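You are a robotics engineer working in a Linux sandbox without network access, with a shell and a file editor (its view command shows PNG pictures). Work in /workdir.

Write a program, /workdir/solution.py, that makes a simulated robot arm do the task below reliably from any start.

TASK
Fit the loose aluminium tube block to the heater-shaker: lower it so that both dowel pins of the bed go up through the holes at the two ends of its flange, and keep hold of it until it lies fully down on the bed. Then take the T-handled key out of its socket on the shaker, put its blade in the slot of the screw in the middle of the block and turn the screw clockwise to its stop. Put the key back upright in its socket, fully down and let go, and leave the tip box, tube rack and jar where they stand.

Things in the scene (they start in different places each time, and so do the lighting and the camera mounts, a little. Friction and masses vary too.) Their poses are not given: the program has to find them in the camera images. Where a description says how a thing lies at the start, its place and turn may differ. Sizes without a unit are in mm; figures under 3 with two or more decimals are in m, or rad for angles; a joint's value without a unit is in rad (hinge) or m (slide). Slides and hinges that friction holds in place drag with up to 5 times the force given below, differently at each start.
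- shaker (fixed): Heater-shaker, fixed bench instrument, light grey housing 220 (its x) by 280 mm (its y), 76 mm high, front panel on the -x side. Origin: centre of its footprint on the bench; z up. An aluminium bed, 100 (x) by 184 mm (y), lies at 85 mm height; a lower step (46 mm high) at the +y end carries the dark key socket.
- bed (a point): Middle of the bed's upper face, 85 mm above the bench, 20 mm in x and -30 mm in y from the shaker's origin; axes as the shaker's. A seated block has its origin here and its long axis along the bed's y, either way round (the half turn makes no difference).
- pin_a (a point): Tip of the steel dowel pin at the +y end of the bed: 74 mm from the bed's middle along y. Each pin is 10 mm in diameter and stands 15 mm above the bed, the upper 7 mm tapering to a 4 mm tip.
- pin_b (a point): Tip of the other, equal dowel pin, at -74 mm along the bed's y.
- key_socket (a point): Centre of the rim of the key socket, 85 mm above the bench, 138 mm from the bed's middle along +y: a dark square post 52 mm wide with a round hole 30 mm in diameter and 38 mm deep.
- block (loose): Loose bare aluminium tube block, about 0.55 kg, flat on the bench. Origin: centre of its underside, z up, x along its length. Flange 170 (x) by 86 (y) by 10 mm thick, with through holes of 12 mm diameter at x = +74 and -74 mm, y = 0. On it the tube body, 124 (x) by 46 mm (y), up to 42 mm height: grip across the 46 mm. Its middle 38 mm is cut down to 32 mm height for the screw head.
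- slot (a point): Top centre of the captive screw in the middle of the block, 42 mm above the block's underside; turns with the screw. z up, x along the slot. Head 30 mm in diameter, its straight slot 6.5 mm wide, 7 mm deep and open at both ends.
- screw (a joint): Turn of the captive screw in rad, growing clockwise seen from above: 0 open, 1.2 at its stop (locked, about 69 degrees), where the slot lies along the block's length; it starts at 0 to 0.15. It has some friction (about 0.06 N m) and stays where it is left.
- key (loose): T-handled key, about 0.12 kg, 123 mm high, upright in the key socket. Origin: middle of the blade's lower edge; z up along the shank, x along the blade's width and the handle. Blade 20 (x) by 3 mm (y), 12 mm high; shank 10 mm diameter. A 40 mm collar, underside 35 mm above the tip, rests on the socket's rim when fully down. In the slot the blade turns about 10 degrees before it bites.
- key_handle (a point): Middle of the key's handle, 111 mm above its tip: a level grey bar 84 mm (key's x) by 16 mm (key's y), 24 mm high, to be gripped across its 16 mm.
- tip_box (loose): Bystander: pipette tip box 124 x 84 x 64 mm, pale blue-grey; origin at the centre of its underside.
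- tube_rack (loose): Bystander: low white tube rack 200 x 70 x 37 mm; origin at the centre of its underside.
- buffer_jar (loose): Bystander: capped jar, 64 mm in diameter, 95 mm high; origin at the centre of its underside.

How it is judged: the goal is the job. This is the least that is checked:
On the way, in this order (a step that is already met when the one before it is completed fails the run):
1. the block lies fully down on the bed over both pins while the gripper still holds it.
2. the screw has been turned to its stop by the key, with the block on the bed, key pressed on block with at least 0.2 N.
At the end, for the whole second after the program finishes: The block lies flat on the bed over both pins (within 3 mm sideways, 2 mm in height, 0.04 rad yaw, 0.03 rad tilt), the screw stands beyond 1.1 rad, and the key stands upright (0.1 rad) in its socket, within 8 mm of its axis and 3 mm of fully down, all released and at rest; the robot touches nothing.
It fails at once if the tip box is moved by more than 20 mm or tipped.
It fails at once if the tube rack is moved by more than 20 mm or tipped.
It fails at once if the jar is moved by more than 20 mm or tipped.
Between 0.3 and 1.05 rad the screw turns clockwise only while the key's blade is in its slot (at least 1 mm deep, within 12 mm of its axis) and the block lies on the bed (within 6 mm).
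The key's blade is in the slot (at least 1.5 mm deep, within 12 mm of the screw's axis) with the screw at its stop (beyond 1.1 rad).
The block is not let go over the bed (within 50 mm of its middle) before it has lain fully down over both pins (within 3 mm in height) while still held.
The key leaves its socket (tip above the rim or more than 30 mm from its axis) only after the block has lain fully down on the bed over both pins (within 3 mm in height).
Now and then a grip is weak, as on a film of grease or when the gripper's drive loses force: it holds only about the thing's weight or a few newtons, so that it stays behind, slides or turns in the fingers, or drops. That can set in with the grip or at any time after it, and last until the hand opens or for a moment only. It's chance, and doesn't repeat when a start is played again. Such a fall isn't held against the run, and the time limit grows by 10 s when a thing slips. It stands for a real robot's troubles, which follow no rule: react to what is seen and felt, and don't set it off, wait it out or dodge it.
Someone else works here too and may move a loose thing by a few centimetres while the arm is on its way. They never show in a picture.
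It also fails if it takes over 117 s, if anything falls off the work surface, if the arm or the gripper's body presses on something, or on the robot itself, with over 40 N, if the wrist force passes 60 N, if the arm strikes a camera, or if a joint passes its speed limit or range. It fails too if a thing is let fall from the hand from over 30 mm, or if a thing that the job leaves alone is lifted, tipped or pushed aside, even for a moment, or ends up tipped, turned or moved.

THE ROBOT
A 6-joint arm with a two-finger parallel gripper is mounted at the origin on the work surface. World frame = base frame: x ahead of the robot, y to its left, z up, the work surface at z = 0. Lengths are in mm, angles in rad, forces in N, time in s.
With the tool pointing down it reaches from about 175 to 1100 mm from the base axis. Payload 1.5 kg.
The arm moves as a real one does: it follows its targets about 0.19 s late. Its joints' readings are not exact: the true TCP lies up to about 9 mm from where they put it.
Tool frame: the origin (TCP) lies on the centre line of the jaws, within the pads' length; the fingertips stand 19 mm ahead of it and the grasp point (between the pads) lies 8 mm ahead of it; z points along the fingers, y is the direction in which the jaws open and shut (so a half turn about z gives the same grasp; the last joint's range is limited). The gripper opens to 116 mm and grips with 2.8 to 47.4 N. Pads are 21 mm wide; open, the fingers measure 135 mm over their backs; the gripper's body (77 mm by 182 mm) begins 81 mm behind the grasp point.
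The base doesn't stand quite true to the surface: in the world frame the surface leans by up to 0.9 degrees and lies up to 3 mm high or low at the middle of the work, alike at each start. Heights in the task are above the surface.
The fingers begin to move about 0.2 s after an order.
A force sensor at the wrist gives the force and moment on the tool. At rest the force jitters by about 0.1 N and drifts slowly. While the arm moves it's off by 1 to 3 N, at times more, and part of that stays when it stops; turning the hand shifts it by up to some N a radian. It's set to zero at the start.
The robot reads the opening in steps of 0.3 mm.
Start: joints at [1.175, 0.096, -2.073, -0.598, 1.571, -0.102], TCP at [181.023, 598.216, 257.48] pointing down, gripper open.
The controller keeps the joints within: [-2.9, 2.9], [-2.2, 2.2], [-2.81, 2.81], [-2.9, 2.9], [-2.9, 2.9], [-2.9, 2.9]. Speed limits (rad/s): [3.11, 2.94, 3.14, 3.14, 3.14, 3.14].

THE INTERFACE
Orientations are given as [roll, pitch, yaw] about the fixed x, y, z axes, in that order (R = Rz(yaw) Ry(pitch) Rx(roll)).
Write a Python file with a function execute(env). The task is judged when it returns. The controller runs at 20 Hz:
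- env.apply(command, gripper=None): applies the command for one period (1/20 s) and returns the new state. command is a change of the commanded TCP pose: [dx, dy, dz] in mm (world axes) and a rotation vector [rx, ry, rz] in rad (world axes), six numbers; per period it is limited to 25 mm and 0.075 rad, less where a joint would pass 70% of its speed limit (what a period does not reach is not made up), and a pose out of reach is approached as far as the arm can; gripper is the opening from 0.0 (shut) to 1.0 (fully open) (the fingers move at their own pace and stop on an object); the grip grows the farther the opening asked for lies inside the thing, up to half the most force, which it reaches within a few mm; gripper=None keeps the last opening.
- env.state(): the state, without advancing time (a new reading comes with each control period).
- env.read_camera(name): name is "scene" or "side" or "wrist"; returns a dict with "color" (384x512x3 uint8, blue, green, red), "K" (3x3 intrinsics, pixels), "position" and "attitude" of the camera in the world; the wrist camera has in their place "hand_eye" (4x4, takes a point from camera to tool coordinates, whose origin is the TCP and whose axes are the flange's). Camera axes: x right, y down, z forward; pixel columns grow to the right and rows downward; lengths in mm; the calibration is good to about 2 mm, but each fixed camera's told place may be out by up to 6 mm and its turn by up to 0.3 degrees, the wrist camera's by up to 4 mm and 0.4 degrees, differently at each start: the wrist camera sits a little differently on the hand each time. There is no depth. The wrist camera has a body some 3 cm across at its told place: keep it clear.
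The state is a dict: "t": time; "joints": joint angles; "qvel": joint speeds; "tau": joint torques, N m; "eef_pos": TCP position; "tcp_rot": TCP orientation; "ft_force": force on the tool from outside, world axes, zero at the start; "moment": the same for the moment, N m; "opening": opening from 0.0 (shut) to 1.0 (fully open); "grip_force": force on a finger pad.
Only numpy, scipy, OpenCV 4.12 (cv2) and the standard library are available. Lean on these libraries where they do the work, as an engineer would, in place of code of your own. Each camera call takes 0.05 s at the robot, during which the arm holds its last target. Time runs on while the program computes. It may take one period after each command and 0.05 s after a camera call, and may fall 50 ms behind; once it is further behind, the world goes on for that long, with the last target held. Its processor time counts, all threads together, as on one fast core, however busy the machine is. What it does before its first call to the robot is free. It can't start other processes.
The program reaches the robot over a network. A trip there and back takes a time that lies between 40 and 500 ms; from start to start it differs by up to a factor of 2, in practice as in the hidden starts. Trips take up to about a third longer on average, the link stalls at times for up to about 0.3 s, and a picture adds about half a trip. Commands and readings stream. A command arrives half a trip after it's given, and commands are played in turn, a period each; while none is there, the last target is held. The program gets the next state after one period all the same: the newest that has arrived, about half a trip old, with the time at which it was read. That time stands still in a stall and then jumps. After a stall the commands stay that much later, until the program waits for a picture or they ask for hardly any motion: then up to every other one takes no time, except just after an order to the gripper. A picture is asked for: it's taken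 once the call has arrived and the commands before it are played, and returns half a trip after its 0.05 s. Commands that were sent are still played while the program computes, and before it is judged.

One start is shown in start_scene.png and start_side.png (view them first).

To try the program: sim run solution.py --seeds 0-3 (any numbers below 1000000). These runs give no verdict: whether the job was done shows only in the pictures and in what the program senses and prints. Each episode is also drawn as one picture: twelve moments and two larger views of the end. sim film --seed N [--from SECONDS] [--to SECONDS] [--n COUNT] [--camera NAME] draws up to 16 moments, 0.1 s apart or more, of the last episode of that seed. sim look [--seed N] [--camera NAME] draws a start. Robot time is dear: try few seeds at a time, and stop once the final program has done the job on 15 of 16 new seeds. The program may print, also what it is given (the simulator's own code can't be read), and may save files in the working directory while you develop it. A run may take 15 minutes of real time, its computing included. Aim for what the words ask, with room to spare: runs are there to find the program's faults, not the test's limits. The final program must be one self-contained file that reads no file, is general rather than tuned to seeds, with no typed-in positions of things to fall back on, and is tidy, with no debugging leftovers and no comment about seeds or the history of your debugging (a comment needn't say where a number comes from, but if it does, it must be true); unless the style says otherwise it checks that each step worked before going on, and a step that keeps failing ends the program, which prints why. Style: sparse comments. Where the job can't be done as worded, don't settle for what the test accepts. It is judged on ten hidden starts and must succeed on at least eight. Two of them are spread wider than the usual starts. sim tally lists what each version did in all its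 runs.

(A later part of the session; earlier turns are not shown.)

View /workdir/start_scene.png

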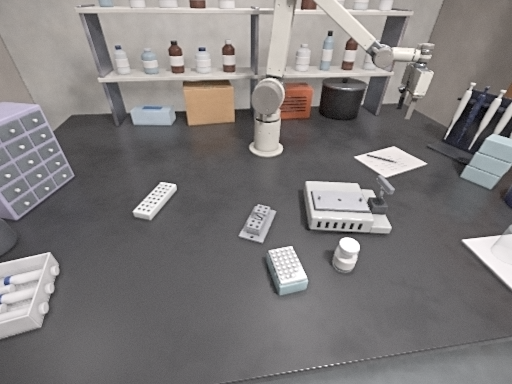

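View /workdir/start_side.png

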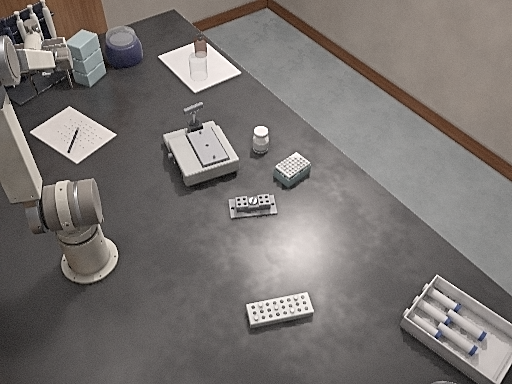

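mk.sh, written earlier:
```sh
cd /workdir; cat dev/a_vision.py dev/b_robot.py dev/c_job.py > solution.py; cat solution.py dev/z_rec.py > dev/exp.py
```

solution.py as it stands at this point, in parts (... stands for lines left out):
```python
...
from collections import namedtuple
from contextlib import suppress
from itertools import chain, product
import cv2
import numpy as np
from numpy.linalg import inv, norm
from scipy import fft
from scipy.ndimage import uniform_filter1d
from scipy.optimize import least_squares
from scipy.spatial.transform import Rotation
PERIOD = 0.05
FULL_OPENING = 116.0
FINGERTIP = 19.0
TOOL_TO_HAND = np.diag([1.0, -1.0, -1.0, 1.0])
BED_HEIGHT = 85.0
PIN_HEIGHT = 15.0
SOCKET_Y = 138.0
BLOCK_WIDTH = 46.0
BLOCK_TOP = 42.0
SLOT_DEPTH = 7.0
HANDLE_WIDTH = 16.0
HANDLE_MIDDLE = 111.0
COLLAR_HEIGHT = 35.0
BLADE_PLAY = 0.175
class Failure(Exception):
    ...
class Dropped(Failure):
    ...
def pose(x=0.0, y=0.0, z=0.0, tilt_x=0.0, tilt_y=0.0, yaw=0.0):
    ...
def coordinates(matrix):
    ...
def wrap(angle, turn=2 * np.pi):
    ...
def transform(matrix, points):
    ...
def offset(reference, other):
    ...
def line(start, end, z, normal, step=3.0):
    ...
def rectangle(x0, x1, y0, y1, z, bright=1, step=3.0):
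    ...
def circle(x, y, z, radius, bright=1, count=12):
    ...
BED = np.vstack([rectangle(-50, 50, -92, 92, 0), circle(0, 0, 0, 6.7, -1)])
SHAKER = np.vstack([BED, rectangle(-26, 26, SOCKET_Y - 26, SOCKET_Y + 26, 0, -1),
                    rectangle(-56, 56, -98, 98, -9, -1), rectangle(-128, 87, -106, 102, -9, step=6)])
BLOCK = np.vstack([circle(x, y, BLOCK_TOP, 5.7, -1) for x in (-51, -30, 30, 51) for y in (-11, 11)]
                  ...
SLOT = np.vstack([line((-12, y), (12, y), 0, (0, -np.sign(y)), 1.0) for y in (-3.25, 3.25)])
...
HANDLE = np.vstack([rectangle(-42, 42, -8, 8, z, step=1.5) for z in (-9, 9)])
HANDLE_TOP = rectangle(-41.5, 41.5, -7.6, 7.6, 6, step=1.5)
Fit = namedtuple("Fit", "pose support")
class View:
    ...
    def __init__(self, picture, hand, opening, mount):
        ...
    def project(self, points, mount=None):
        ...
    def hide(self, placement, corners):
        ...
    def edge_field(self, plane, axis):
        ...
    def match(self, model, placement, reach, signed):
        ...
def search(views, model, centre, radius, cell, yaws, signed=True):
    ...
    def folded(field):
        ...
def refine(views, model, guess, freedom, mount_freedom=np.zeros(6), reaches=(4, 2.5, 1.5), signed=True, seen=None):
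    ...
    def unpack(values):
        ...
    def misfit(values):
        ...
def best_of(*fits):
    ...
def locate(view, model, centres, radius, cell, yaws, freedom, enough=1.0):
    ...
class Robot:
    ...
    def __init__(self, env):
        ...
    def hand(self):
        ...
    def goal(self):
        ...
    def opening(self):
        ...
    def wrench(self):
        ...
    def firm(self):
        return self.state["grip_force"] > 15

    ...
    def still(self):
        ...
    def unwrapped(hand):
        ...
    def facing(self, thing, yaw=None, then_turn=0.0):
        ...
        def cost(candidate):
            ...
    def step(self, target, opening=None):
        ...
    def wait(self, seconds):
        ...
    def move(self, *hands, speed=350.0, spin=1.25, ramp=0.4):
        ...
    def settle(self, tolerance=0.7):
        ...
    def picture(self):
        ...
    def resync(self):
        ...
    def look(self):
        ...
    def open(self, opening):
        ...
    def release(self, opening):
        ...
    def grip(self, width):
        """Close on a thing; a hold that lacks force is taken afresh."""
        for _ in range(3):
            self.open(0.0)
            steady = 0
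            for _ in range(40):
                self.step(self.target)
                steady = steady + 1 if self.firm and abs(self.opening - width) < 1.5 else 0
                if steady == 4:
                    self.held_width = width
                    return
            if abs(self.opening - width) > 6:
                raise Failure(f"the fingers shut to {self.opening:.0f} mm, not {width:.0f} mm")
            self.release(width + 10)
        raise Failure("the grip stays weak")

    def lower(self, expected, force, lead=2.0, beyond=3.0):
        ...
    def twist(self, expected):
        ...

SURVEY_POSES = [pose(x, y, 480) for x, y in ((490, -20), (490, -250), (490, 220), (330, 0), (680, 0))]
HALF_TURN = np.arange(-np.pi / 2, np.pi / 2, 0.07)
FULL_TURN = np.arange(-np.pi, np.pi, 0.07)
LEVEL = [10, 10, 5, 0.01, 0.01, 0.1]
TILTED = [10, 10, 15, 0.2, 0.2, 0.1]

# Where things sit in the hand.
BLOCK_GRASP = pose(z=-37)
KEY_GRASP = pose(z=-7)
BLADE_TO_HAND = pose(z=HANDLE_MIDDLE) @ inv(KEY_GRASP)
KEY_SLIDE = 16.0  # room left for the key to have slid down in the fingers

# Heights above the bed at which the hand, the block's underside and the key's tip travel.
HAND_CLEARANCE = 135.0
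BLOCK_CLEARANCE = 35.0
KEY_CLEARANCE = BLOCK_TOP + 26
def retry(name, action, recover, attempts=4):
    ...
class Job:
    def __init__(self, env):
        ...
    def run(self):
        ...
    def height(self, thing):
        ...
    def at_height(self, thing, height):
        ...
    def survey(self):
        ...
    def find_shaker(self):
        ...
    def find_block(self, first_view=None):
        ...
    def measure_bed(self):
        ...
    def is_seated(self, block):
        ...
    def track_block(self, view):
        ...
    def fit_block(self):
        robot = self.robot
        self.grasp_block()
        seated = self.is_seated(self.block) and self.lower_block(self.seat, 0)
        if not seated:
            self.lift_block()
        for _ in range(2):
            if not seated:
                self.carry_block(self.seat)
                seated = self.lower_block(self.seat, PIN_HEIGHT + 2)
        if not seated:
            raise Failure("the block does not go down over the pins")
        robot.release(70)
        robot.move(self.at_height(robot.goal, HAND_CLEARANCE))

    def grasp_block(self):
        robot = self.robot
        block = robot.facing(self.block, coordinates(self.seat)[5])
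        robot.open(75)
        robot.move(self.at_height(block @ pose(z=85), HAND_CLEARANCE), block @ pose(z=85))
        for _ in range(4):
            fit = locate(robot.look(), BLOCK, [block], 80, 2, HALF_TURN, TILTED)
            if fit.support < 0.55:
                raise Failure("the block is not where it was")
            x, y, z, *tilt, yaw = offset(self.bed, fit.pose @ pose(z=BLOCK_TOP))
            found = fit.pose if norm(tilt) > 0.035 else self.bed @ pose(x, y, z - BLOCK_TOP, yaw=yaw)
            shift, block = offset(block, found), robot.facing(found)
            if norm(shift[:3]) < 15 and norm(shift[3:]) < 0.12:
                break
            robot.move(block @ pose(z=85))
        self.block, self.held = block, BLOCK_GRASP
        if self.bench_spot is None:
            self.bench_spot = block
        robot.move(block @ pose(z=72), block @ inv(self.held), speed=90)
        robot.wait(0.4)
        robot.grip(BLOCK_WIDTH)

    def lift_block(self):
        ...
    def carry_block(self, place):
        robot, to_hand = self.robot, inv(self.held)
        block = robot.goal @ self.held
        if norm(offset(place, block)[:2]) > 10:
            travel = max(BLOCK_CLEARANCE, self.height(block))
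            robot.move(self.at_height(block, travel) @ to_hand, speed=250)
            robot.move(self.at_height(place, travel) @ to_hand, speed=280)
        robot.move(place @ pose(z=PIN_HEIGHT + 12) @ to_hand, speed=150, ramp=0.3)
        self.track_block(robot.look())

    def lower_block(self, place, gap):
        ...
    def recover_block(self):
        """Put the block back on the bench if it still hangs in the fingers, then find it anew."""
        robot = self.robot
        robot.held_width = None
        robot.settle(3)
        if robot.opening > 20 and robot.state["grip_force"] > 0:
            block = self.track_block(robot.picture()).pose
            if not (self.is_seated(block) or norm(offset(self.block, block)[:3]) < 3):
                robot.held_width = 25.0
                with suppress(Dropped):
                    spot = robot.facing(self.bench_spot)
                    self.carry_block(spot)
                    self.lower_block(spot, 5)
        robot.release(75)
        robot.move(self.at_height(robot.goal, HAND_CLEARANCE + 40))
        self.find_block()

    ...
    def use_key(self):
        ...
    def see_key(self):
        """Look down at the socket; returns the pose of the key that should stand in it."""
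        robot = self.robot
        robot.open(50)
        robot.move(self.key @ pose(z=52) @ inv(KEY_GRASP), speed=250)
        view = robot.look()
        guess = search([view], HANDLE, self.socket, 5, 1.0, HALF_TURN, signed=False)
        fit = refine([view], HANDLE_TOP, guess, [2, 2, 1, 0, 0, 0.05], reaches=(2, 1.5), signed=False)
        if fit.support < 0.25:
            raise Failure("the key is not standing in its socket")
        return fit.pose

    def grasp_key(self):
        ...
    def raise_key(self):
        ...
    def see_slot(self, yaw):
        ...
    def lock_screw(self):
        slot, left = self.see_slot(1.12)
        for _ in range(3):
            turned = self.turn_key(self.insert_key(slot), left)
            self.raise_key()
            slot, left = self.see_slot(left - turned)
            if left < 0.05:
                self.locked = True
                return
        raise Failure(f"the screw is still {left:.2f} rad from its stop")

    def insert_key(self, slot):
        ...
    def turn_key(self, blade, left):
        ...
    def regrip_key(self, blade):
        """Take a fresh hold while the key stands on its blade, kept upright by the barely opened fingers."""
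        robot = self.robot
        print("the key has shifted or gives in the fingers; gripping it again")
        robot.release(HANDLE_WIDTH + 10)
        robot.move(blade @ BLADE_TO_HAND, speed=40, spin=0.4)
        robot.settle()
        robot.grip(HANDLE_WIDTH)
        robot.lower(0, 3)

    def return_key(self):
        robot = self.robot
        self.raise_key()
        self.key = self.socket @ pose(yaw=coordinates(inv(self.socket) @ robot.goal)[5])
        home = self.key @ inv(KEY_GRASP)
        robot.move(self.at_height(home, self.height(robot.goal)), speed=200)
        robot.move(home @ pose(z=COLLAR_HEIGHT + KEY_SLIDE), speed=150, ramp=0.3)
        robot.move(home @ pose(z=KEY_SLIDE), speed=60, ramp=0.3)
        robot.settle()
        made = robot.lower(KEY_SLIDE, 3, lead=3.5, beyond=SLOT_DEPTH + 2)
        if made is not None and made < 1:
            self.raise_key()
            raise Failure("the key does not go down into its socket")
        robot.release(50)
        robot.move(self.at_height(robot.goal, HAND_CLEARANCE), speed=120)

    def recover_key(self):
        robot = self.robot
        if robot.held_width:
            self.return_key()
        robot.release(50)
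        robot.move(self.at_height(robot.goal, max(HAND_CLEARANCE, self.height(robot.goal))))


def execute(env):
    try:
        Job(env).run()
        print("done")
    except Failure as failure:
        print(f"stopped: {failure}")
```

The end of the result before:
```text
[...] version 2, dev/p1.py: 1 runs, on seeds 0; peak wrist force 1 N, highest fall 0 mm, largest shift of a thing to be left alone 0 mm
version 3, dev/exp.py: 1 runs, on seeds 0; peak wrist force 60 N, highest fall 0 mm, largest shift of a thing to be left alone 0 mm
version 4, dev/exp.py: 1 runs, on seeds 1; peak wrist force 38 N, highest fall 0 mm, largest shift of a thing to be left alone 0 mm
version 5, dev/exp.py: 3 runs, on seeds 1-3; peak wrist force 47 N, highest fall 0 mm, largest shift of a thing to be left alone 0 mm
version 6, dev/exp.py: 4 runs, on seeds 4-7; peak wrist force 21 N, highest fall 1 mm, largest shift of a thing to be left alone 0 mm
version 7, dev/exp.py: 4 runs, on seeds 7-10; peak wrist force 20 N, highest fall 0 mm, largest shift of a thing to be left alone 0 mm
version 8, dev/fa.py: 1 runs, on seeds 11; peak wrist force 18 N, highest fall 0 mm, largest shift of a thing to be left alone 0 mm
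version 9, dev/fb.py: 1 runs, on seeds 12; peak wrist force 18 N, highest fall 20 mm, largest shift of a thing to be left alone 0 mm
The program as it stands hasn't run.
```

```bash
cd /workdir; python3 - <<'E'
s=open('dev/b_robot.py').read()
s=s.replace('self.state["grip_force"] > 15','self.state["grip_force"] > 20')
open('dev/b_robot.py','w').write(s)
s=open('dev/c_job.py').read()
s=s.replace('''        self.track_block(robot.look())

''','''        if self.track_block(robot.look()).support < 0.45:
            raise Dropped("the block is no longer seen in the hand")

''')
s=s.replace("self.lower_block(self.seat, 0)","self.lower_block(self.block, 0)")
s=s.replace("robot.open(75)","robot.open(BLOCK_OPENING)").replace("robot.release(75)","robot.release(BLOCK_OPENING)").replace("robot.release(70)","robot.release(BLOCK_OPENING)")
s=s.replace("robot.open(50)","robot.open(KEY_OPENING)").replace("robot.release(50)","robot.release(KEY_OPENING)")
s=s.replace("# Where things sit in the hand.","BLOCK_OPENING = 72.0\nKEY_OPENING = 50.0\n\n# Where things sit in the hand.")
a=s.index('        print("the key has shifted');b=s.index("    def return_key")
s=s[:a]+'''        for _ in range(3):
            print("the key has shifted or gives in the fingers; gripping it again")
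            robot.release(HANDLE_WIDTH + 10)
            robot.move(blade @ BLADE_TO_HAND, speed=40, spin=0.4)
            robot.settle()
            robot.grip(HANDLE_WIDTH)
            if robot.lower(0, 3) is not None and robot.firm:
                return
        raise Failure("the key keeps sliding in the fingers")

'''+s[b:]
s=s.replace('''        robot.release(BLOCK_OPENING)
        robot.move(self.at_height(robot.goal, HAND_CLEARANCE))
''','''        print("the block is seated")
        robot.release(BLOCK_OPENING)
        robot.move(self.at_height(robot.goal, HAND_CLEARANCE))
''')
s=s.replace('''                self.locked = True
''','''                print(f"the screw is locked, its slot {abs(left):.3f} rad from the block's length")
                self.locked = True
''').replace('print("done")','print("the key is back in its socket; done")')
open('dev/c_job.py','w').write(s)
E
sh dev/mk.sh; cat solution.py; awk 'length>120{print FILENAME": "FNR}' solution.py
```

```bash
cd /workdir; (cat dev/exp.py dev/f_common.py; echo "_once(Job,'insert_key',lambda a:(a[0],a[1]@pose(0,3.8,0))); _weak(Job,'lower_block',50,45.96,8)") > dev/fc.py;  sim run dev/fc.py --seeds 13
```

```text
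"""Seat the tube block on the heater-shaker, lock its screw with the key, put the key back.

Poses are 4x4 matrices in mm. The "hand" frame is the tool frame turned half a turn
about x, so that its z points up like that of the things it handles.
"""
from collections import namedtuple
from contextlib import suppress
from itertools import chain, product

import cv2
import numpy as np
from numpy.linalg import inv, norm
from scipy import fft
from scipy.ndimage import uniform_filter1d
from scipy.optimize import least_squares
from scipy.spatial.transform import Rotation

PERIOD = 0.05
FULL_OPENING = 116.0
FINGERTIP = 19.0
TOOL_TO_HAND = np.diag([1.0, -1.0, -1.0, 1.0])

BED_HEIGHT = 85.0
PIN_HEIGHT = 15.0
SOCKET_Y = 138.0
BLOCK_WIDTH = 46.0
BLOCK_TOP = 42.0
SLOT_DEPTH = 7.0
HANDLE_WIDTH = 16.0
HANDLE_MIDDLE = 111.0
COLLAR_HEIGHT = 35.0
BLADE_PLAY = 0.175


class Failure(Exception):
    """A step did not work."""


class Dropped(Failure):
    """What the fingers held has slid out from between them."""


# ---------------------------------------------------------------- geometry

def pose(x=0.0, y=0.0, z=0.0, tilt_x=0.0, tilt_y=0.0, yaw=0.0):
    matrix = np.eye(4)
    matrix[:3, :3] = cv2.Rodrigues(np.array([tilt_x, tilt_y, 0.0]))[0] @ cv2.Rodrigues(np.array([0.0, 0.0, yaw]))[0]
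    matrix[:3, 3] = x, y, z
    return matrix


def coordinates(matrix):
    """The six arguments of pose() that give this matrix."""
    nx, ny, nz = matrix[:3, 2]
    tilt = np.array([-ny, nx]) / np.sinc(np.arccos(min(nz, 1.0)) / np.pi)
    level = pose(0, 0, 0, *tilt).T @ matrix
    return np.r_[matrix[:3, 3], tilt, np.arctan2(level[1, 0], level[0, 0])]


def wrap(angle, turn=2 * np.pi):
    return (angle + turn / 2) % turn - turn / 2


def transform(matrix, points):
    return points @ matrix[:3, :3].T + matrix[:3, 3]


def offset(reference, other):
    """Coordinates of a pose in another's frame, ignoring half turns."""
    relative = coordinates(inv(reference) @ other)
    relative[5] = wrap(relative[5], np.pi)
    return relative


# ---------------------------------------------------------------- edge models
# Each row is a point on a level edge and the level direction from its bright side to its dark side.

def line(start, end, z, normal, step=3.0):
    count = int(norm(np.subtract(end, start)) / step) + 1
    return np.c_[np.linspace(start, end, count), np.full(count, z), np.tile([*normal, 0.0], (count, 1))]


def rectangle(x0, x1, y0, y1, z, bright=1, step=3.0):
    return np.vstack([line((x0 + 3, y0), (x1 - 3, y0), z, (0, -bright), step),
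                      line((x0 + 3, y1), (x1 - 3, y1), z, (0, bright), step),
                      line((x0, y0 + 3), (x0, y1 - 3), z, (-bright, 0), step),
                      line((x1, y0 + 3), (x1, y1 - 3), z, (bright, 0), step)])


def circle(x, y, z, radius, bright=1, count=12):
    angles = np.arange(count) * 2 * np.pi / count
    rays = np.c_[np.cos(angles), np.sin(angles), np.zeros(count)]
    return np.c_[rays * radius + (x, y, z), rays * bright]


BED = np.vstack([rectangle(-50, 50, -92, 92, 0), circle(0, 0, 0, 6.7, -1)])
SHAKER = np.vstack([BED, rectangle(-26, 26, SOCKET_Y - 26, SOCKET_Y + 26, 0, -1),
                    rectangle(-56, 56, -98, 98, -9, -1), rectangle(-128, 87, -106, 102, -9, step=6)])
BLOCK = np.vstack([circle(x, y, BLOCK_TOP, 5.7, -1) for x in (-51, -30, 30, 51) for y in (-11, 11)]
                  + [circle(0, 0, BLOCK_TOP, 15, count=24), rectangle(-85, 85, -43, 43, 10, step=4),
                     rectangle(-62, -19, -23, 23, BLOCK_TOP, step=4), rectangle(19, 62, -23, 23, BLOCK_TOP, step=4)])
SLOT = np.vstack([line((-12, y), (12, y), 0, (0, -np.sign(y)), 1.0) for y in (-3.25, 3.25)])
# The key's origin is taken in the middle of its handle, whose edges may have either contrast.
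HANDLE = np.vstack([rectangle(-42, 42, -8, 8, z, step=1.5) for z in (-9, 9)])
HANDLE_TOP = rectangle(-41.5, 41.5, -7.6, 7.6, 6, step=1.5)


# ---------------------------------------------------------------- vision

Fit = namedtuple("Fit", "pose support")


class View:
    """A wrist picture with the hand's pose at the time; the gripper is masked out."""

    def __init__(self, picture, hand, opening, mount):
        self.intrinsics, self.hand, self.mount = picture["K"], hand, mount
        grey = cv2.cvtColor(picture["color"], cv2.COLOR_BGR2GRAY).astype(np.float32)
        self.mask = np.zeros(grey.shape, np.uint8)
        self.mask[3:-3, 3:-3] = 1
        self.hide(hand, list(product((-40, 43), (-200, 200), (120,))))
        for side in (-1, 1):
            self.hide(hand, [(x, side * (opening / 2 + y), z) for x in (-12, 12)
                             for y, z in ((-1, -FINGERTIP), (10, -FINGERTIP), (-1, 80), (20, 80))])
        self.grey = cv2.GaussianBlur(grey, (0, 0), 0.6) * (180 / np.percentile(grey[self.mask > 0], 98))

    def project(self, points, mount=None):
        seen = transform(inv(self.hand @ (self.mount if mount is None else mount)), points)
        return seen[:, :2] / np.maximum(seen[:, 2:], 1.0) * np.diag(self.intrinsics)[:2] + self.intrinsics[:2, 2]

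    def hide(self, placement, corners):
        outline = cv2.convexHull(self.project(transform(placement, np.array(corners))).astype(np.int32))
        cv2.fillConvexPoly(self.mask, outline, 0)

    def edge_field(self, plane, axis):
        """Bright-to-dark directions on a square grid in a plane, as complex numbers of size up to 1."""
        camera = inv(self.hand @ self.mount) @ plane
        cell = axis[1] - axis[0]
        homography = self.intrinsics @ camera[:3, [0, 1, 3]] @ [[cell, 0, axis[0]], [0, cell, axis[0]], [0, 0, 1]]
        size = len(axis), len(axis)
        flat = cv2.warpPerspective(self.grey, homography, size, flags=cv2.INTER_LINEAR | cv2.WARP_INVERSE_MAP)
        valid = cv2.warpPerspective(self.mask, homography, size, flags=cv2.INTER_NEAREST | cv2.WARP_INVERSE_MAP)
        flat = cv2.GaussianBlur(flat, (0, 0), 0.7)
        field = -(cv2.Sobel(flat, -1, 1, 0) + 1j * cv2.Sobel(flat, -1, 0, 1)) / 8
        return field / (abs(field) + 4) * cv2.erode(valid, None, iterations=2)

    def match(self, model, placement, reach, signed):
        """Find the strongest edge within reach pixels across each visible model point."""
        points = transform(placement, model[:, :3])
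        outward = model[:, 3:] @ placement[:3, :3].T
        pixels = self.project(points)
        along = self.project(points + np.cross(placement[:3, 2], outward)) - pixels
        across = along[:, ::-1] * (1, -1) / (norm(along, axis=1, keepdims=True) + 1e-9)
        across *= np.sign(np.sum((self.project(points + outward) - pixels) * across, axis=1))[:, None]
        steps = np.arange(-reach - 0.75, reach + 0.76, 0.25)
        grid = (pixels[:, None] + across[:, None] * steps[:, None]).astype(np.float32)
        profile = cv2.remap(self.grey, grid, None, cv2.INTER_CUBIC)
        visible = cv2.remap(self.mask, grid, None, cv2.INTER_NEAREST).all(axis=1)
        fall = profile[:, :-4] - profile[:, 4:]
        fall = fall if signed else abs(fall)
        peak = fall[:, 1:-1].argmax(axis=1) + 1
        before, best, after = (fall[np.arange(len(model)), peak + i] for i in (-1, 0, 1))
        shift = steps[peak + 2] + np.clip((before - after) / np.minimum(before - 2 * best + after, -1e-6), -1, 1) / 8
        found = visible & (best > 5) & (best >= np.maximum(before, after))
        return model[found, :3], (pixels + across * shift[:, None])[found], across[found], visible.sum()


def search(views, model, centre, radius, cell, yaws, signed=True):
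    """Best pose of a model in the plane of a centre pose, by correlating edge directions."""
    size = fft.next_fast_len(int(2 * (radius + norm(model[:, :2], axis=1).max()) / cell))
    axis = (np.arange(size) - size // 2) * cell
    inside = np.hypot(*np.meshgrid(axis, axis)) <= radius

    def folded(field):
        return field if signed else field ** 2 / (abs(field) + 1e-6)

    layers = []
    for z in np.unique(model[:, 2]):
        field = sum(folded(view.edge_field(centre @ pose(z=z), axis)) for view in views)
        layer = model[model[:, 2] == z]
        layers.append((fft.fft2(field.astype(np.complex64)), layer[:, :2] @ (1, 1j), layer[:, 3:5] @ (1, 1j)))
    peaks = []
    for yaw in yaws:
        turn, spectrum = np.exp(1j * yaw), 0
        for field, points, normals in layers:
            template = np.zeros((size, size), np.complex64)
            cells = np.round(points * turn / cell)
            np.add.at(template, (cells.imag.astype(int), cells.real.astype(int)), folded(normals * turn))
            spectrum = spectrum + field * fft.fft2(template).conj()
        score = np.where(inside, fft.ifft2(spectrum).real, -np.inf)
        row, column = np.unravel_index(score.argmax(), score.shape)
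        peaks.append((score[row, column], axis[column], axis[row], yaw))
    _, x, y, yaw = max(peaks)
    return centre @ pose(x, y, yaw=yaw)


def refine(views, model, guess, freedom, mount_freedom=np.zeros(6), reaches=(4, 2.5, 1.5), signed=True, seen=None):
    """Fit a model's edges to the pictures. The freedoms are standard deviations of the pose's
    and the camera mount's six coordinates; the views' mounts are updated if theirs is not zero."""
    deviation = np.r_[freedom, mount_freedom]
    free = np.flatnonzero(deviation)
    mount = views[0].mount

    def unpack(values):
        change = np.zeros(12)
        change[free] = values * deviation[free]
        return guess @ pose(*change[:6]), mount @ pose(*change[6:])

    def misfit(values):
        placement, camera = unpack(values)
        return np.concatenate([np.sum((view.project(transform(placement, points), camera) - pixels) * across, axis=1)
                               for view, (points, pixels, across, _) in zip(views, matches)])

    values, seen = np.zeros(len(free)), seen or [guess] * len(views)
    for reach in reaches:
        matches = [view.match(model, start, reach, signed) for view, start in zip(views, seen)]
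        values = least_squares(lambda v: np.r_[np.arcsinh(misfit(v) / 0.3) / 2, v], values,
                               method="lm", ftol=1e-4, max_nfev=150).x
        placement, camera = unpack(values)
        seen = [placement] * len(views)
        for view in views:
            view.mount = camera
    visible = max(sum(match[3] for match in matches), 0.6 * len(model))
    return Fit(placement, np.sum(abs(misfit(values)) < 0.8) / visible)


def best_of(*fits):
    return max(fits, key=lambda fit: fit.support)


def locate(view, model, centres, radius, cell, yaws, freedom, enough=1.0):
    """Search and fit around each centre pose in turn, until a fit has enough support."""
    best = Fit(centres[0], 0.0)
    for centre in centres:
        best = best_of(best, refine([view], model, search([view], model, centre, radius, cell, yaws), freedom))
        if best.support >= enough:
            break
    return best


# ---------------------------------------------------------------- motion

class Robot:
    """Moves the hand by streaming small steps, and keeps track of the pose it has asked for."""

    def __init__(self, env):
        self.env = env
        self.state = env.state()
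        self.target = self.unwrapped(self.hand)
        self.mount = None
        self.held_width = None
        self.up = np.array([0.0, 0.0, 1.0])

    @property
    def hand(self):
        tool = pose(*self.state["eef_pos"])
        tool[:3, :3] = Rotation.from_euler("xyz", self.state["tcp_rot"]).as_matrix()
        return tool @ TOOL_TO_HAND

    @property
    def goal(self):
        return pose(*self.target)

    @property
    def opening(self):
        return self.state["opening"] * FULL_OPENING

    @property
    def wrench(self):
        return np.r_[self.state["ft_force"], self.state["moment"]]

    @property
    def firm(self):
        return self.state["grip_force"] > 20

    @property
    def still(self):
        return abs(self.state["qvel"]).max() < 0.012

    @staticmethod
    def unwrapped(hand):
        """Coordinates of a hand pose, with the yaw counted the way the last joint reaches it."""
        values = coordinates(hand)
        bearing = np.arctan2(values[1], values[0])
        values[5] = bearing + wrap(values[5] - bearing)
        return values

    def facing(self, thing, yaw=None, then_turn=0.0):
        """The pose or its half turn: whichever the last joint can reach, nearest to a yaw."""
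        def cost(candidate):
            x, y, *_, heading = self.unwrapped(candidate)
            twist = heading - np.arctan2(y, x)
            beyond = max(abs(twist), abs(twist + then_turn)) > 2.6
            return 10 * beyond + abs(heading - (self.target[5] if yaw is None else yaw))

        return min(thing, thing @ pose(yaw=np.pi), key=cost)

    def step(self, target, opening=None):
        turn = Rotation.from_matrix((pose(*target) @ inv(self.goal))[:3, :3]).as_rotvec()
        self.state = self.env.apply(np.r_[target[:3] - self.target[:3], turn],
                                    None if opening is None else opening / FULL_OPENING)
        self.target = np.array(target)
        if self.held_width and self.opening < self.held_width - 4:
            self.held_width = None
            raise Dropped("the fingers have lost their hold")

    def wait(self, seconds):
        for _ in range(round(seconds / PERIOD)):
            self.step(self.target)

    def move(self, *hands, speed=350.0, spin=1.25, ramp=0.4):
        """Go through the poses, rounding the corners."""
        path = [self.target]
        for hand in hands:
            start, end = path[-1], self.unwrapped(hand)
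            duration = max(norm((end - start)[:3]) / speed, norm((end - start)[3:]) / spin)
            path.extend(np.linspace(start, end, int(duration / PERIOD) + 2)[1:])
        window = round(ramp / PERIOD) | 1
        padded = np.pad(path, ((window // 2 - 1, window // 2), (0, 0)), mode="edge")
        for target in uniform_filter1d(padded, window, axis=0, mode="nearest")[1:]:
            self.step(target)

    def settle(self, tolerance=0.7):
        """Wait for the arm to arrive and come to rest."""
        for _ in range(50):
            self.step(self.target)
            error = self.unwrapped(self.hand) - self.target
            if norm(error[:3]) < tolerance and norm(error[3:]) < 0.01 and self.still:
                return

    def picture(self):
        for _ in range(4):
            picture = self.env.read_camera("wrist")
            self.state = self.env.state()
            if self.still:
                break
        if self.mount is None:
            self.mount = TOOL_TO_HAND @ picture["hand_eye"]
        return View(picture, self.hand, self.opening, self.mount)

    def resync(self):
        self.target = self.unwrapped(self.hand)

    def look(self):
        """Take a picture after a free move, and allow for any motion the controller cut short."""
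        self.wait(0.55)
        view = self.picture()
        error = self.unwrapped(self.hand) - self.target
< truncated lines 349-442 >
...Failure as failure:
            if attempt == attempts:
                raise Failure(f"{name} failed {attempts} times; the last time: {failure}") from None
            print(f"{name}: {failure}; trying again")
            recover()


class Job:
    def __init__(self, env):
        self.robot = Robot(env)
        self.bed = self.seat = self.socket = self.block = self.bench_spot = self.key = self.held = None
        self.locked = False

    def run(self):
        view = self.find_shaker()
        self.find_block(view)
        self.measure_bed()
        retry("fitting the block", self.fit_block, self.recover_block)
        retry("locking the screw", self.use_key, self.recover_key, attempts=3)

    def height(self, thing):
        return (inv(self.bed) @ thing)[2, 3]

    def at_height(self, thing, height):
        """The pose moved straight up or down to a height above the bed."""
        return pose(*self.robot.up * (height - self.height(thing))) @ thing

    def survey(self):
        """Yield pictures of the bench from high up."""
        for hand in SURVEY_POSES:
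            self.robot.move(hand)
            yield self.robot.look()

    # ------------------------------------------------------------ finding things

    def find_shaker(self):
        for view in self.survey():
            fit = locate(view, SHAKER, [pose(*view.hand[:2, 3], BED_HEIGHT)], 420, 4, FULL_TURN, LEVEL)
            if fit.support > 0.6:
                self.bed = fit.pose
                return view
        raise Failure("the shaker is not to be seen")

    def find_block(self, first_view=None):
        """Look for the block on the bench and, in case it has fallen there, on the shaker."""
        for view in chain([first_view] if first_view else [], self.survey()):
            bench = pose(*view.hand[:2, 3], self.bed[2, 3] - BED_HEIGHT)
            fit = locate(view, BLOCK, [bench], 450, 3, HALF_TURN, LEVEL)
            if fit.support < 0.75:
                planes = [self.bed @ pose(z=z) for z in (5, -10, -35, -60)]
                other = locate(view, BLOCK, planes, 220, 3, HALF_TURN, TILTED, enough=0.75)
                fit = best_of(fit, other)
            if fit.support > 0.55:
                self.block = fit.pose
                return
        raise Failure("the block is not to be seen")

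    def measure_bed(self):
        """Two pictures a quarter turn apart give the bed's pose and the camera's true place on the hand."""
        robot = self.robot
        x, y, z, _, _, yaw = coordinates(self.bed)
        rough = pose(x, y, z, yaw=yaw)
        views, seen = [], []
        for turn in (0, np.pi / 2):
            robot.move(robot.facing(rough @ pose(z=122, yaw=turn), yaw + turn))
            views.append(robot.look())
            seen.append(refine(views[-1:], BED, search(views[-1:], SHAKER, rough, 25, 2, [0]), LEVEL).pose)
        robot.resync()
        fit = refine(views, BED, seen[0], LEVEL, [3, 3, 0, 0.004, 0.004, 0], (1.5, 1.5), seen=seen)
        if fit.support < 0.75:
            raise Failure("the close pictures of the bed do not agree")
        self.bed, robot.mount, robot.up = fit.pose, views[0].mount, fit.pose[:3, 2]
        self.seat = robot.facing(self.bed @ pose(yaw=np.pi / 2))
        self.socket = self.bed @ pose(0, SOCKET_Y, HANDLE_MIDDLE - COLLAR_HEIGHT)
        yaw = offset(self.socket, search(views, HANDLE, self.socket, 3, 1.5, HALF_TURN, signed=False))[5]
        self.key = self.socket @ pose(yaw=yaw)

    # ------------------------------------------------------------ the block

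    def is_seated(self, block):
        x, y, z, *angles = offset(self.seat, block)
        return np.hypot(x, y) < 4 and abs(z) < 2.5 and norm(angles) < 0.035

    def track_block(self, view):
        """Fit the held block; self.held changes only if it has clearly slid or turned in the fingers."""
        expected = view.hand @ self.held
        fit = refine([view], BLOCK, expected, [1, 1, 1, 0.003, 0.01, 0.003], reaches=(2, 1.5))
        if fit.support < 0.66:
            slips = [expected @ pose(z=z, tilt_y=pitch) for pitch in (0, 0.15, -0.15) for z in (0, -7, -14, -21, 6)]
            fit = best_of(fit, locate(view, BLOCK, slips, 10, 1.5, [0], [5, 1, 5, 0.005, 0.1, 0.01], enough=0.72))
        change = offset(expected, fit.pose)
        if fit.support > 0.5 and (norm(change[:3]) > 2 or norm(change[3:]) > 0.03):
            self.held = inv(view.hand) @ fit.pose
        return fit

    def fit_block(self):
        robot = self.robot
        self.grasp_block()
        seated = self.is_seated(self.block) and self.lower_block(self.block, 0)
        if not seated:
            self.lift_block()
        for _ in range(2):
            if not seated:
                self.carry_block(self.seat)
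                seated = self.lower_block(self.seat, PIN_HEIGHT + 2)
        if not seated:
            raise Failure("the block does not go down over the pins")
        print("the block is seated")
        robot.release(BLOCK_OPENING)
        robot.move(self.at_height(robot.goal, HAND_CLEARANCE))

    def grasp_block(self):
        robot = self.robot
        block = robot.facing(self.block, coordinates(self.seat)[5])
        robot.open(BLOCK_OPENING)
        robot.move(self.at_height(block @ pose(z=85), HAND_CLEARANCE), block @ pose(z=85))
        for _ in range(4):
            fit = locate(robot.look(), BLOCK, [block], 80, 2, HALF_TURN, TILTED)
            if fit.support < 0.55:
                raise Failure("the block is not where it was")
            x, y, z, *tilt, yaw = offset(self.bed, fit.pose @ pose(z=BLOCK_TOP))
            found = fit.pose if norm(tilt) > 0.035 else self.bed @ pose(x, y, z - BLOCK_TOP, yaw=yaw)
            shift, block = offset(block, found), robot.facing(found)
            if norm(shift[:3]) < 15 and norm(shift[3:]) < 0.12:
                break
            robot.move(block @ pose(z=85))
        self.block, self.held = block, BLOCK_GRASP
        if self.bench_spot is None:
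            self.bench_spot = block
        robot.move(block @ pose(z=72), block @ inv(self.held), speed=90)
        robot.wait(0.4)
        robot.grip(BLOCK_WIDTH)

    def lift_block(self):
        """Raise the block a little and measure how it sits in the hand."""
        robot = self.robot
        robot.move(self.at_height(robot.goal, self.height(robot.goal) + 18), speed=60)
        view = robot.look()
        fit = locate(view, BLOCK, [view.hand @ self.held], 6, 1.5, [0], [3, 3, 3, 0.003, 0.01, 0.01])
        change = offset(view.hand @ self.held, fit.pose)
        if fit.support < 0.55 or change[2] < -4 or abs(change[4]) > 0.06 or not robot.firm:
            raise Failure("the block slips in the fingers")
        self.held = inv(view.hand) @ fit.pose

    def carry_block(self, place):
        robot, to_hand = self.robot, inv(self.held)
        block = robot.goal @ self.held
        if norm(offset(place, block)[:2]) > 10:
            travel = max(BLOCK_CLEARANCE, self.height(block))
            robot.move(self.at_height(block, travel) @ to_hand, speed=250)
            robot.move(self.at_height(place, travel) @ to_hand, speed=280)
        robot.move(place @ pose(z=PIN_HEIGHT + 12) @ to_hand, speed=150, ramp=0.3)
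        if self.track_block(robot.look()).support < 0.45:
            raise Dropped("the block is no longer seen in the hand")

    def lower_block(self, place, gap):
        """Feel the last gap down to a place; returns whether the block is then seen seated on the bed."""
        robot = self.robot
        robot.move(place @ pose(z=gap) @ inv(self.held), speed=40, ramp=0.2)
        robot.settle()
        robot.lower(gap, 9)
        robot.wait(0.4)
        fit = self.track_block(robot.picture())
        return fit.support > 0.5 and self.is_seated(fit.pose)

    def recover_block(self):
        """Put the block back on the bench if it still hangs in the fingers, then find it anew."""
        robot = self.robot
        robot.held_width = None
        robot.settle(3)
        if robot.opening > 20 and robot.state["grip_force"] > 0:
            block = self.track_block(robot.picture()).pose
            if not (self.is_seated(block) or norm(offset(self.block, block)[:3]) < 3):
                robot.held_width = 25.0
                with suppress(Dropped):
                    spot = robot.facing(self.bench_spot)
                    self.carry_block(spot)
                    self.lower_block(spot, 5)
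        robot.release(BLOCK_OPENING)
        robot.move(self.at_height(robot.goal, HAND_CLEARANCE + 40))
        self.find_block()

    # ------------------------------------------------------------ the key

    def use_key(self):
        if not self.locked:
            self.grasp_key()
            try:
                self.lock_screw()
            finally:
                if self.robot.held_width:
                    self.return_key()
        self.see_key()

    def see_key(self):
        """Look down at the socket; returns the pose of the key that should stand in it."""
        robot = self.robot
        robot.open(KEY_OPENING)
        robot.move(self.key @ pose(z=52) @ inv(KEY_GRASP), speed=250)
        view = robot.look()
        guess = search([view], HANDLE, self.socket, 5, 1.0, HALF_TURN, signed=False)
        fit = refine([view], HANDLE_TOP, guess, [2, 2, 1, 0, 0, 0.05], reaches=(2, 1.5), signed=False)
        if fit.support < 0.25:
            raise Failure("the key is not standing in its socket")
        return fit.pose

    def grasp_key(self):
        robot = self.robot
        self.key = robot.facing(self.key, coordinates(self.bed)[5])
        self.key = robot.facing(self.socket @ pose(yaw=offset(self.socket, self.see_key())[5]))
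        hand = self.key @ inv(KEY_GRASP)
        robot.move(hand @ pose(z=33), hand, speed=90)
        robot.wait(0.4)
        robot.grip(HANDLE_WIDTH)
        self.raise_key()

    def raise_key(self):
        self.robot.move(self.at_height(self.robot.goal, KEY_CLEARANCE + BLADE_TO_HAND[2, 3]), speed=200)

    def see_slot(self, yaw):
        """Hold the key beside the screw; returns the slot's pose and its angle from the stop."""
        robot = self.robot
        above = robot.facing(self.seat @ pose(z=KEY_CLEARANCE, yaw=yaw), then_turn=-yaw - 0.4)
        robot.move(above @ pose(-48) @ BLADE_TO_HAND, speed=200)
        view = robot.look()
        view.hide(view.hand @ KEY_GRASP, list(product((-44, 44), (-10, 10), (-12, 12))))
        view.hide(view.hand @ KEY_GRASP, list(product((-22, 22), (-22, 22), (COLLAR_HEIGHT - HANDLE_MIDDLE,))))
        block = locate(view, BLOCK, [self.seat], 6, 1.5, [0], [3, 3, 2, 0, 0, 0.02])
        guess = search([view], SLOT, block.pose @ pose(z=BLOCK_TOP), 0, 0.7, HALF_TURN)
        slot = refine([view], SLOT, guess, [0, 0.7, 0, 0, 0, 0.1], reaches=(2, 1.5))
        if block.support < 0.45 or slot.support < 0.45:
            raise Failure("the screw is not to be seen")
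        return robot.facing(slot.pose), wrap(offset(block.pose, slot.pose)[5] - 0.6, np.pi) + 0.6

    def lock_screw(self):
        slot, left = self.see_slot(1.12)
        for _ in range(3):
            turned = self.turn_key(self.insert_key(slot), left)
            self.raise_key()
            slot, left = self.see_slot(left - turned)
            if left < 0.05:
                print(f"the screw is locked, its slot {abs(left):.3f} rad from the block's length")
                self.locked = True
                return
        raise Failure(f"the screw is still {left:.2f} rad from its stop")

    def insert_key(self, slot):
        """Feel the blade down into the slot, trying to either side if it lands on the head."""
        robot = self.robot
        gap = KEY_SLIDE + 2
        for sideways in (0, 2.2, -2.2, 0):
            blade = slot @ pose(0, sideways, -SLOT_DEPTH)
            start = blade @ pose(z=gap) @ BLADE_TO_HAND
            clear = max(self.height(robot.goal), self.height(start))
            robot.move(self.at_height(robot.goal, clear), self.at_height(start, clear), start, speed=90)
            robot.settle()
            made = robot.lower(gap, 3, lead=3.5, beyond=SLOT_DEPTH + 2)
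            short = -np.inf if made is None else gap - made
            if abs(short - SLOT_DEPTH) > 2.5:
                break
            gap = short + 2
        if abs(short) > 3 or not robot.firm:
            self.regrip_key(blade)
        return blade

    def turn_key(self, blade, left):
        """Turn to the stop, press there, and ease the blade free again; returns the blade's net turn."""
        robot = self.robot
        robot.twist(left + BLADE_PLAY)
        robot.wait(0.7)
        sound = robot.opening < HANDLE_WIDTH + 2.5 and robot.lower(0, 2) is not None and robot.firm
        turned = left
        if not sound:
            robot.wait(0.5)
            prised = np.arctan((robot.opening - HANDLE_WIDTH) / 24)
            turned = min(left, -coordinates(inv(blade) @ robot.hand)[5] - prised - BLADE_PLAY)
        robot.move(robot.goal @ pose(yaw=-coordinates(inv(blade) @ robot.goal)[5] - turned), spin=0.8)
        robot.wait(0.3)
        if not sound:
            self.regrip_key(blade @ pose(yaw=-turned))
        return turned

    def regrip_key(self, blade):
        """Take a fresh hold while the key stands on its blade, kept upright by the barely opened fingers."""
        robot = self.robot
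        for _ in range(3):
            print("the key has shifted or gives in the fingers; gripping it again")
            robot.release(HANDLE_WIDTH + 10)
            robot.move(blade @ BLADE_TO_HAND, speed=40, spin=0.4)
            robot.settle()
            robot.grip(HANDLE_WIDTH)
            if robot.lower(0, 3) is not None and robot.firm:
                return
        raise Failure("the key keeps sliding in the fingers")

    def return_key(self):
        robot = self.robot
        self.raise_key()
        self.key = self.socket @ pose(yaw=coordinates(inv(self.socket) @ robot.goal)[5])
        home = self.key @ inv(KEY_GRASP)
        robot.move(self.at_height(home, self.height(robot.goal)), speed=200)
        robot.move(home @ pose(z=COLLAR_HEIGHT + KEY_SLIDE), speed=150, ramp=0.3)
        robot.move(home @ pose(z=KEY_SLIDE), speed=60, ramp=0.3)
        robot.settle()
        made = robot.lower(KEY_SLIDE, 3, lead=3.5, beyond=SLOT_DEPTH + 2)
        if made is not None and made < 1:
            self.raise_key()
            raise Failure("the key does not go down into its socket")
        robot.release(KEY_OPENING)
        robot.move(self.at_height(robot.goal, HAND_CLEARANCE), speed=120)

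    def recover_key(self):
        robot = self.robot
        if robot.held_width:
            self.return_key()
        robot.release(KEY_OPENING)
        robot.move(self.at_height(robot.goal, max(HAND_CLEARANCE, self.height(robot.goal))))


def execute(env):
    try:
        Job(env).run()
        print("the key is back in its socket; done")
    except Failure as failure:
        print(f"stopped: {failure}")
```

```text
seed 13: ran (76.35 s, 0.22 s of it while the program computed)
  peaks (forces smoothed over 0.04 s; joint_speed as a share of its limit): {'wrist_N': 18.18, 'joint_speed': 0.43}; upsets: ['block was moved 32 mm at 10.1 s']
  printed:
    3.5   SHAKER 1 [ 89.184 182.344  -2.254   0.002  -0.01   -0.166] 0.8
    3.5   BLOCK 1 [  62.491 -110.382    0.516    0.004    0.004    1.055] 0.96
    9.0 bed [579.549 165.02   83.231   0.004   0.009  -0.164] key -0.59
    11.9   BLOCK 1 [-28.048   4.12   -1.873   0.008  -0.008   0.001] 0.93
    13.5   BLOCK 1 [ 0.534 -0.346  1.055  0.003 -0.007 -0.   ] 0.86
    17.6   BLOCK 1 [ 0.98   0.135  0.342 -0.001 -0.011 -0.   ] 0.85
    21.5 track [  0.888   0.117 -36.917  -0.001  -0.011   0.   ] 0.82 seat [-0.363 -0.391 27.068  0.    -0.     0.   ]
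    24.0 FAULT on
    29.0 lower 17.0 15.96 [-5.7 -1.1  3.3]
    30.0 track [  0.819   0.136 -37.712  -0.001  -0.011   0.001] 0.74 seat [-0.73  -0.271 -0.31  -0.    -0.001  0.   ]
    the block is seated
    34.7 key [-1.824  0.628 -0.364  0.    -0.    -0.534]
    40.5   BLOCK 1 [-0.926  0.164 -1.166  0.     0.    -0.002] 0.92
    40.5 left 1.186
    45.3 lower 18.0 11.35 [4.4 2.3 4.3]
    49.8 lower 8.648812411375674 0.09 [ 3.4  2.6 18.2]
    54.3 lower 10.563372510655984 9.82 [4.6 2.9 3.1]
    58.8 twist 1.361 None 0.11
    60.9 lower 0 0.06 [ 3.9 -4.2  9.4]
    64.3   BLOCK 1 [-0.698  0.997 -0.845  0.     0.    -0.002] 0.81
    64.3 left -0.002
    the screw is locked, its slot 0.002 rad from the block's length
    71.5 lower 16.0 16.29 [ 4.8 -1.9  3.7]
    74.9 key [-0.478  0.386  1.57   0.    -0.     1.566]
    the key is back in its socket; done
    data/r_72906.pkl 12 pictures
seed 13 drawn, picture: /workdir/pics/film_18_13.png
1 run
```

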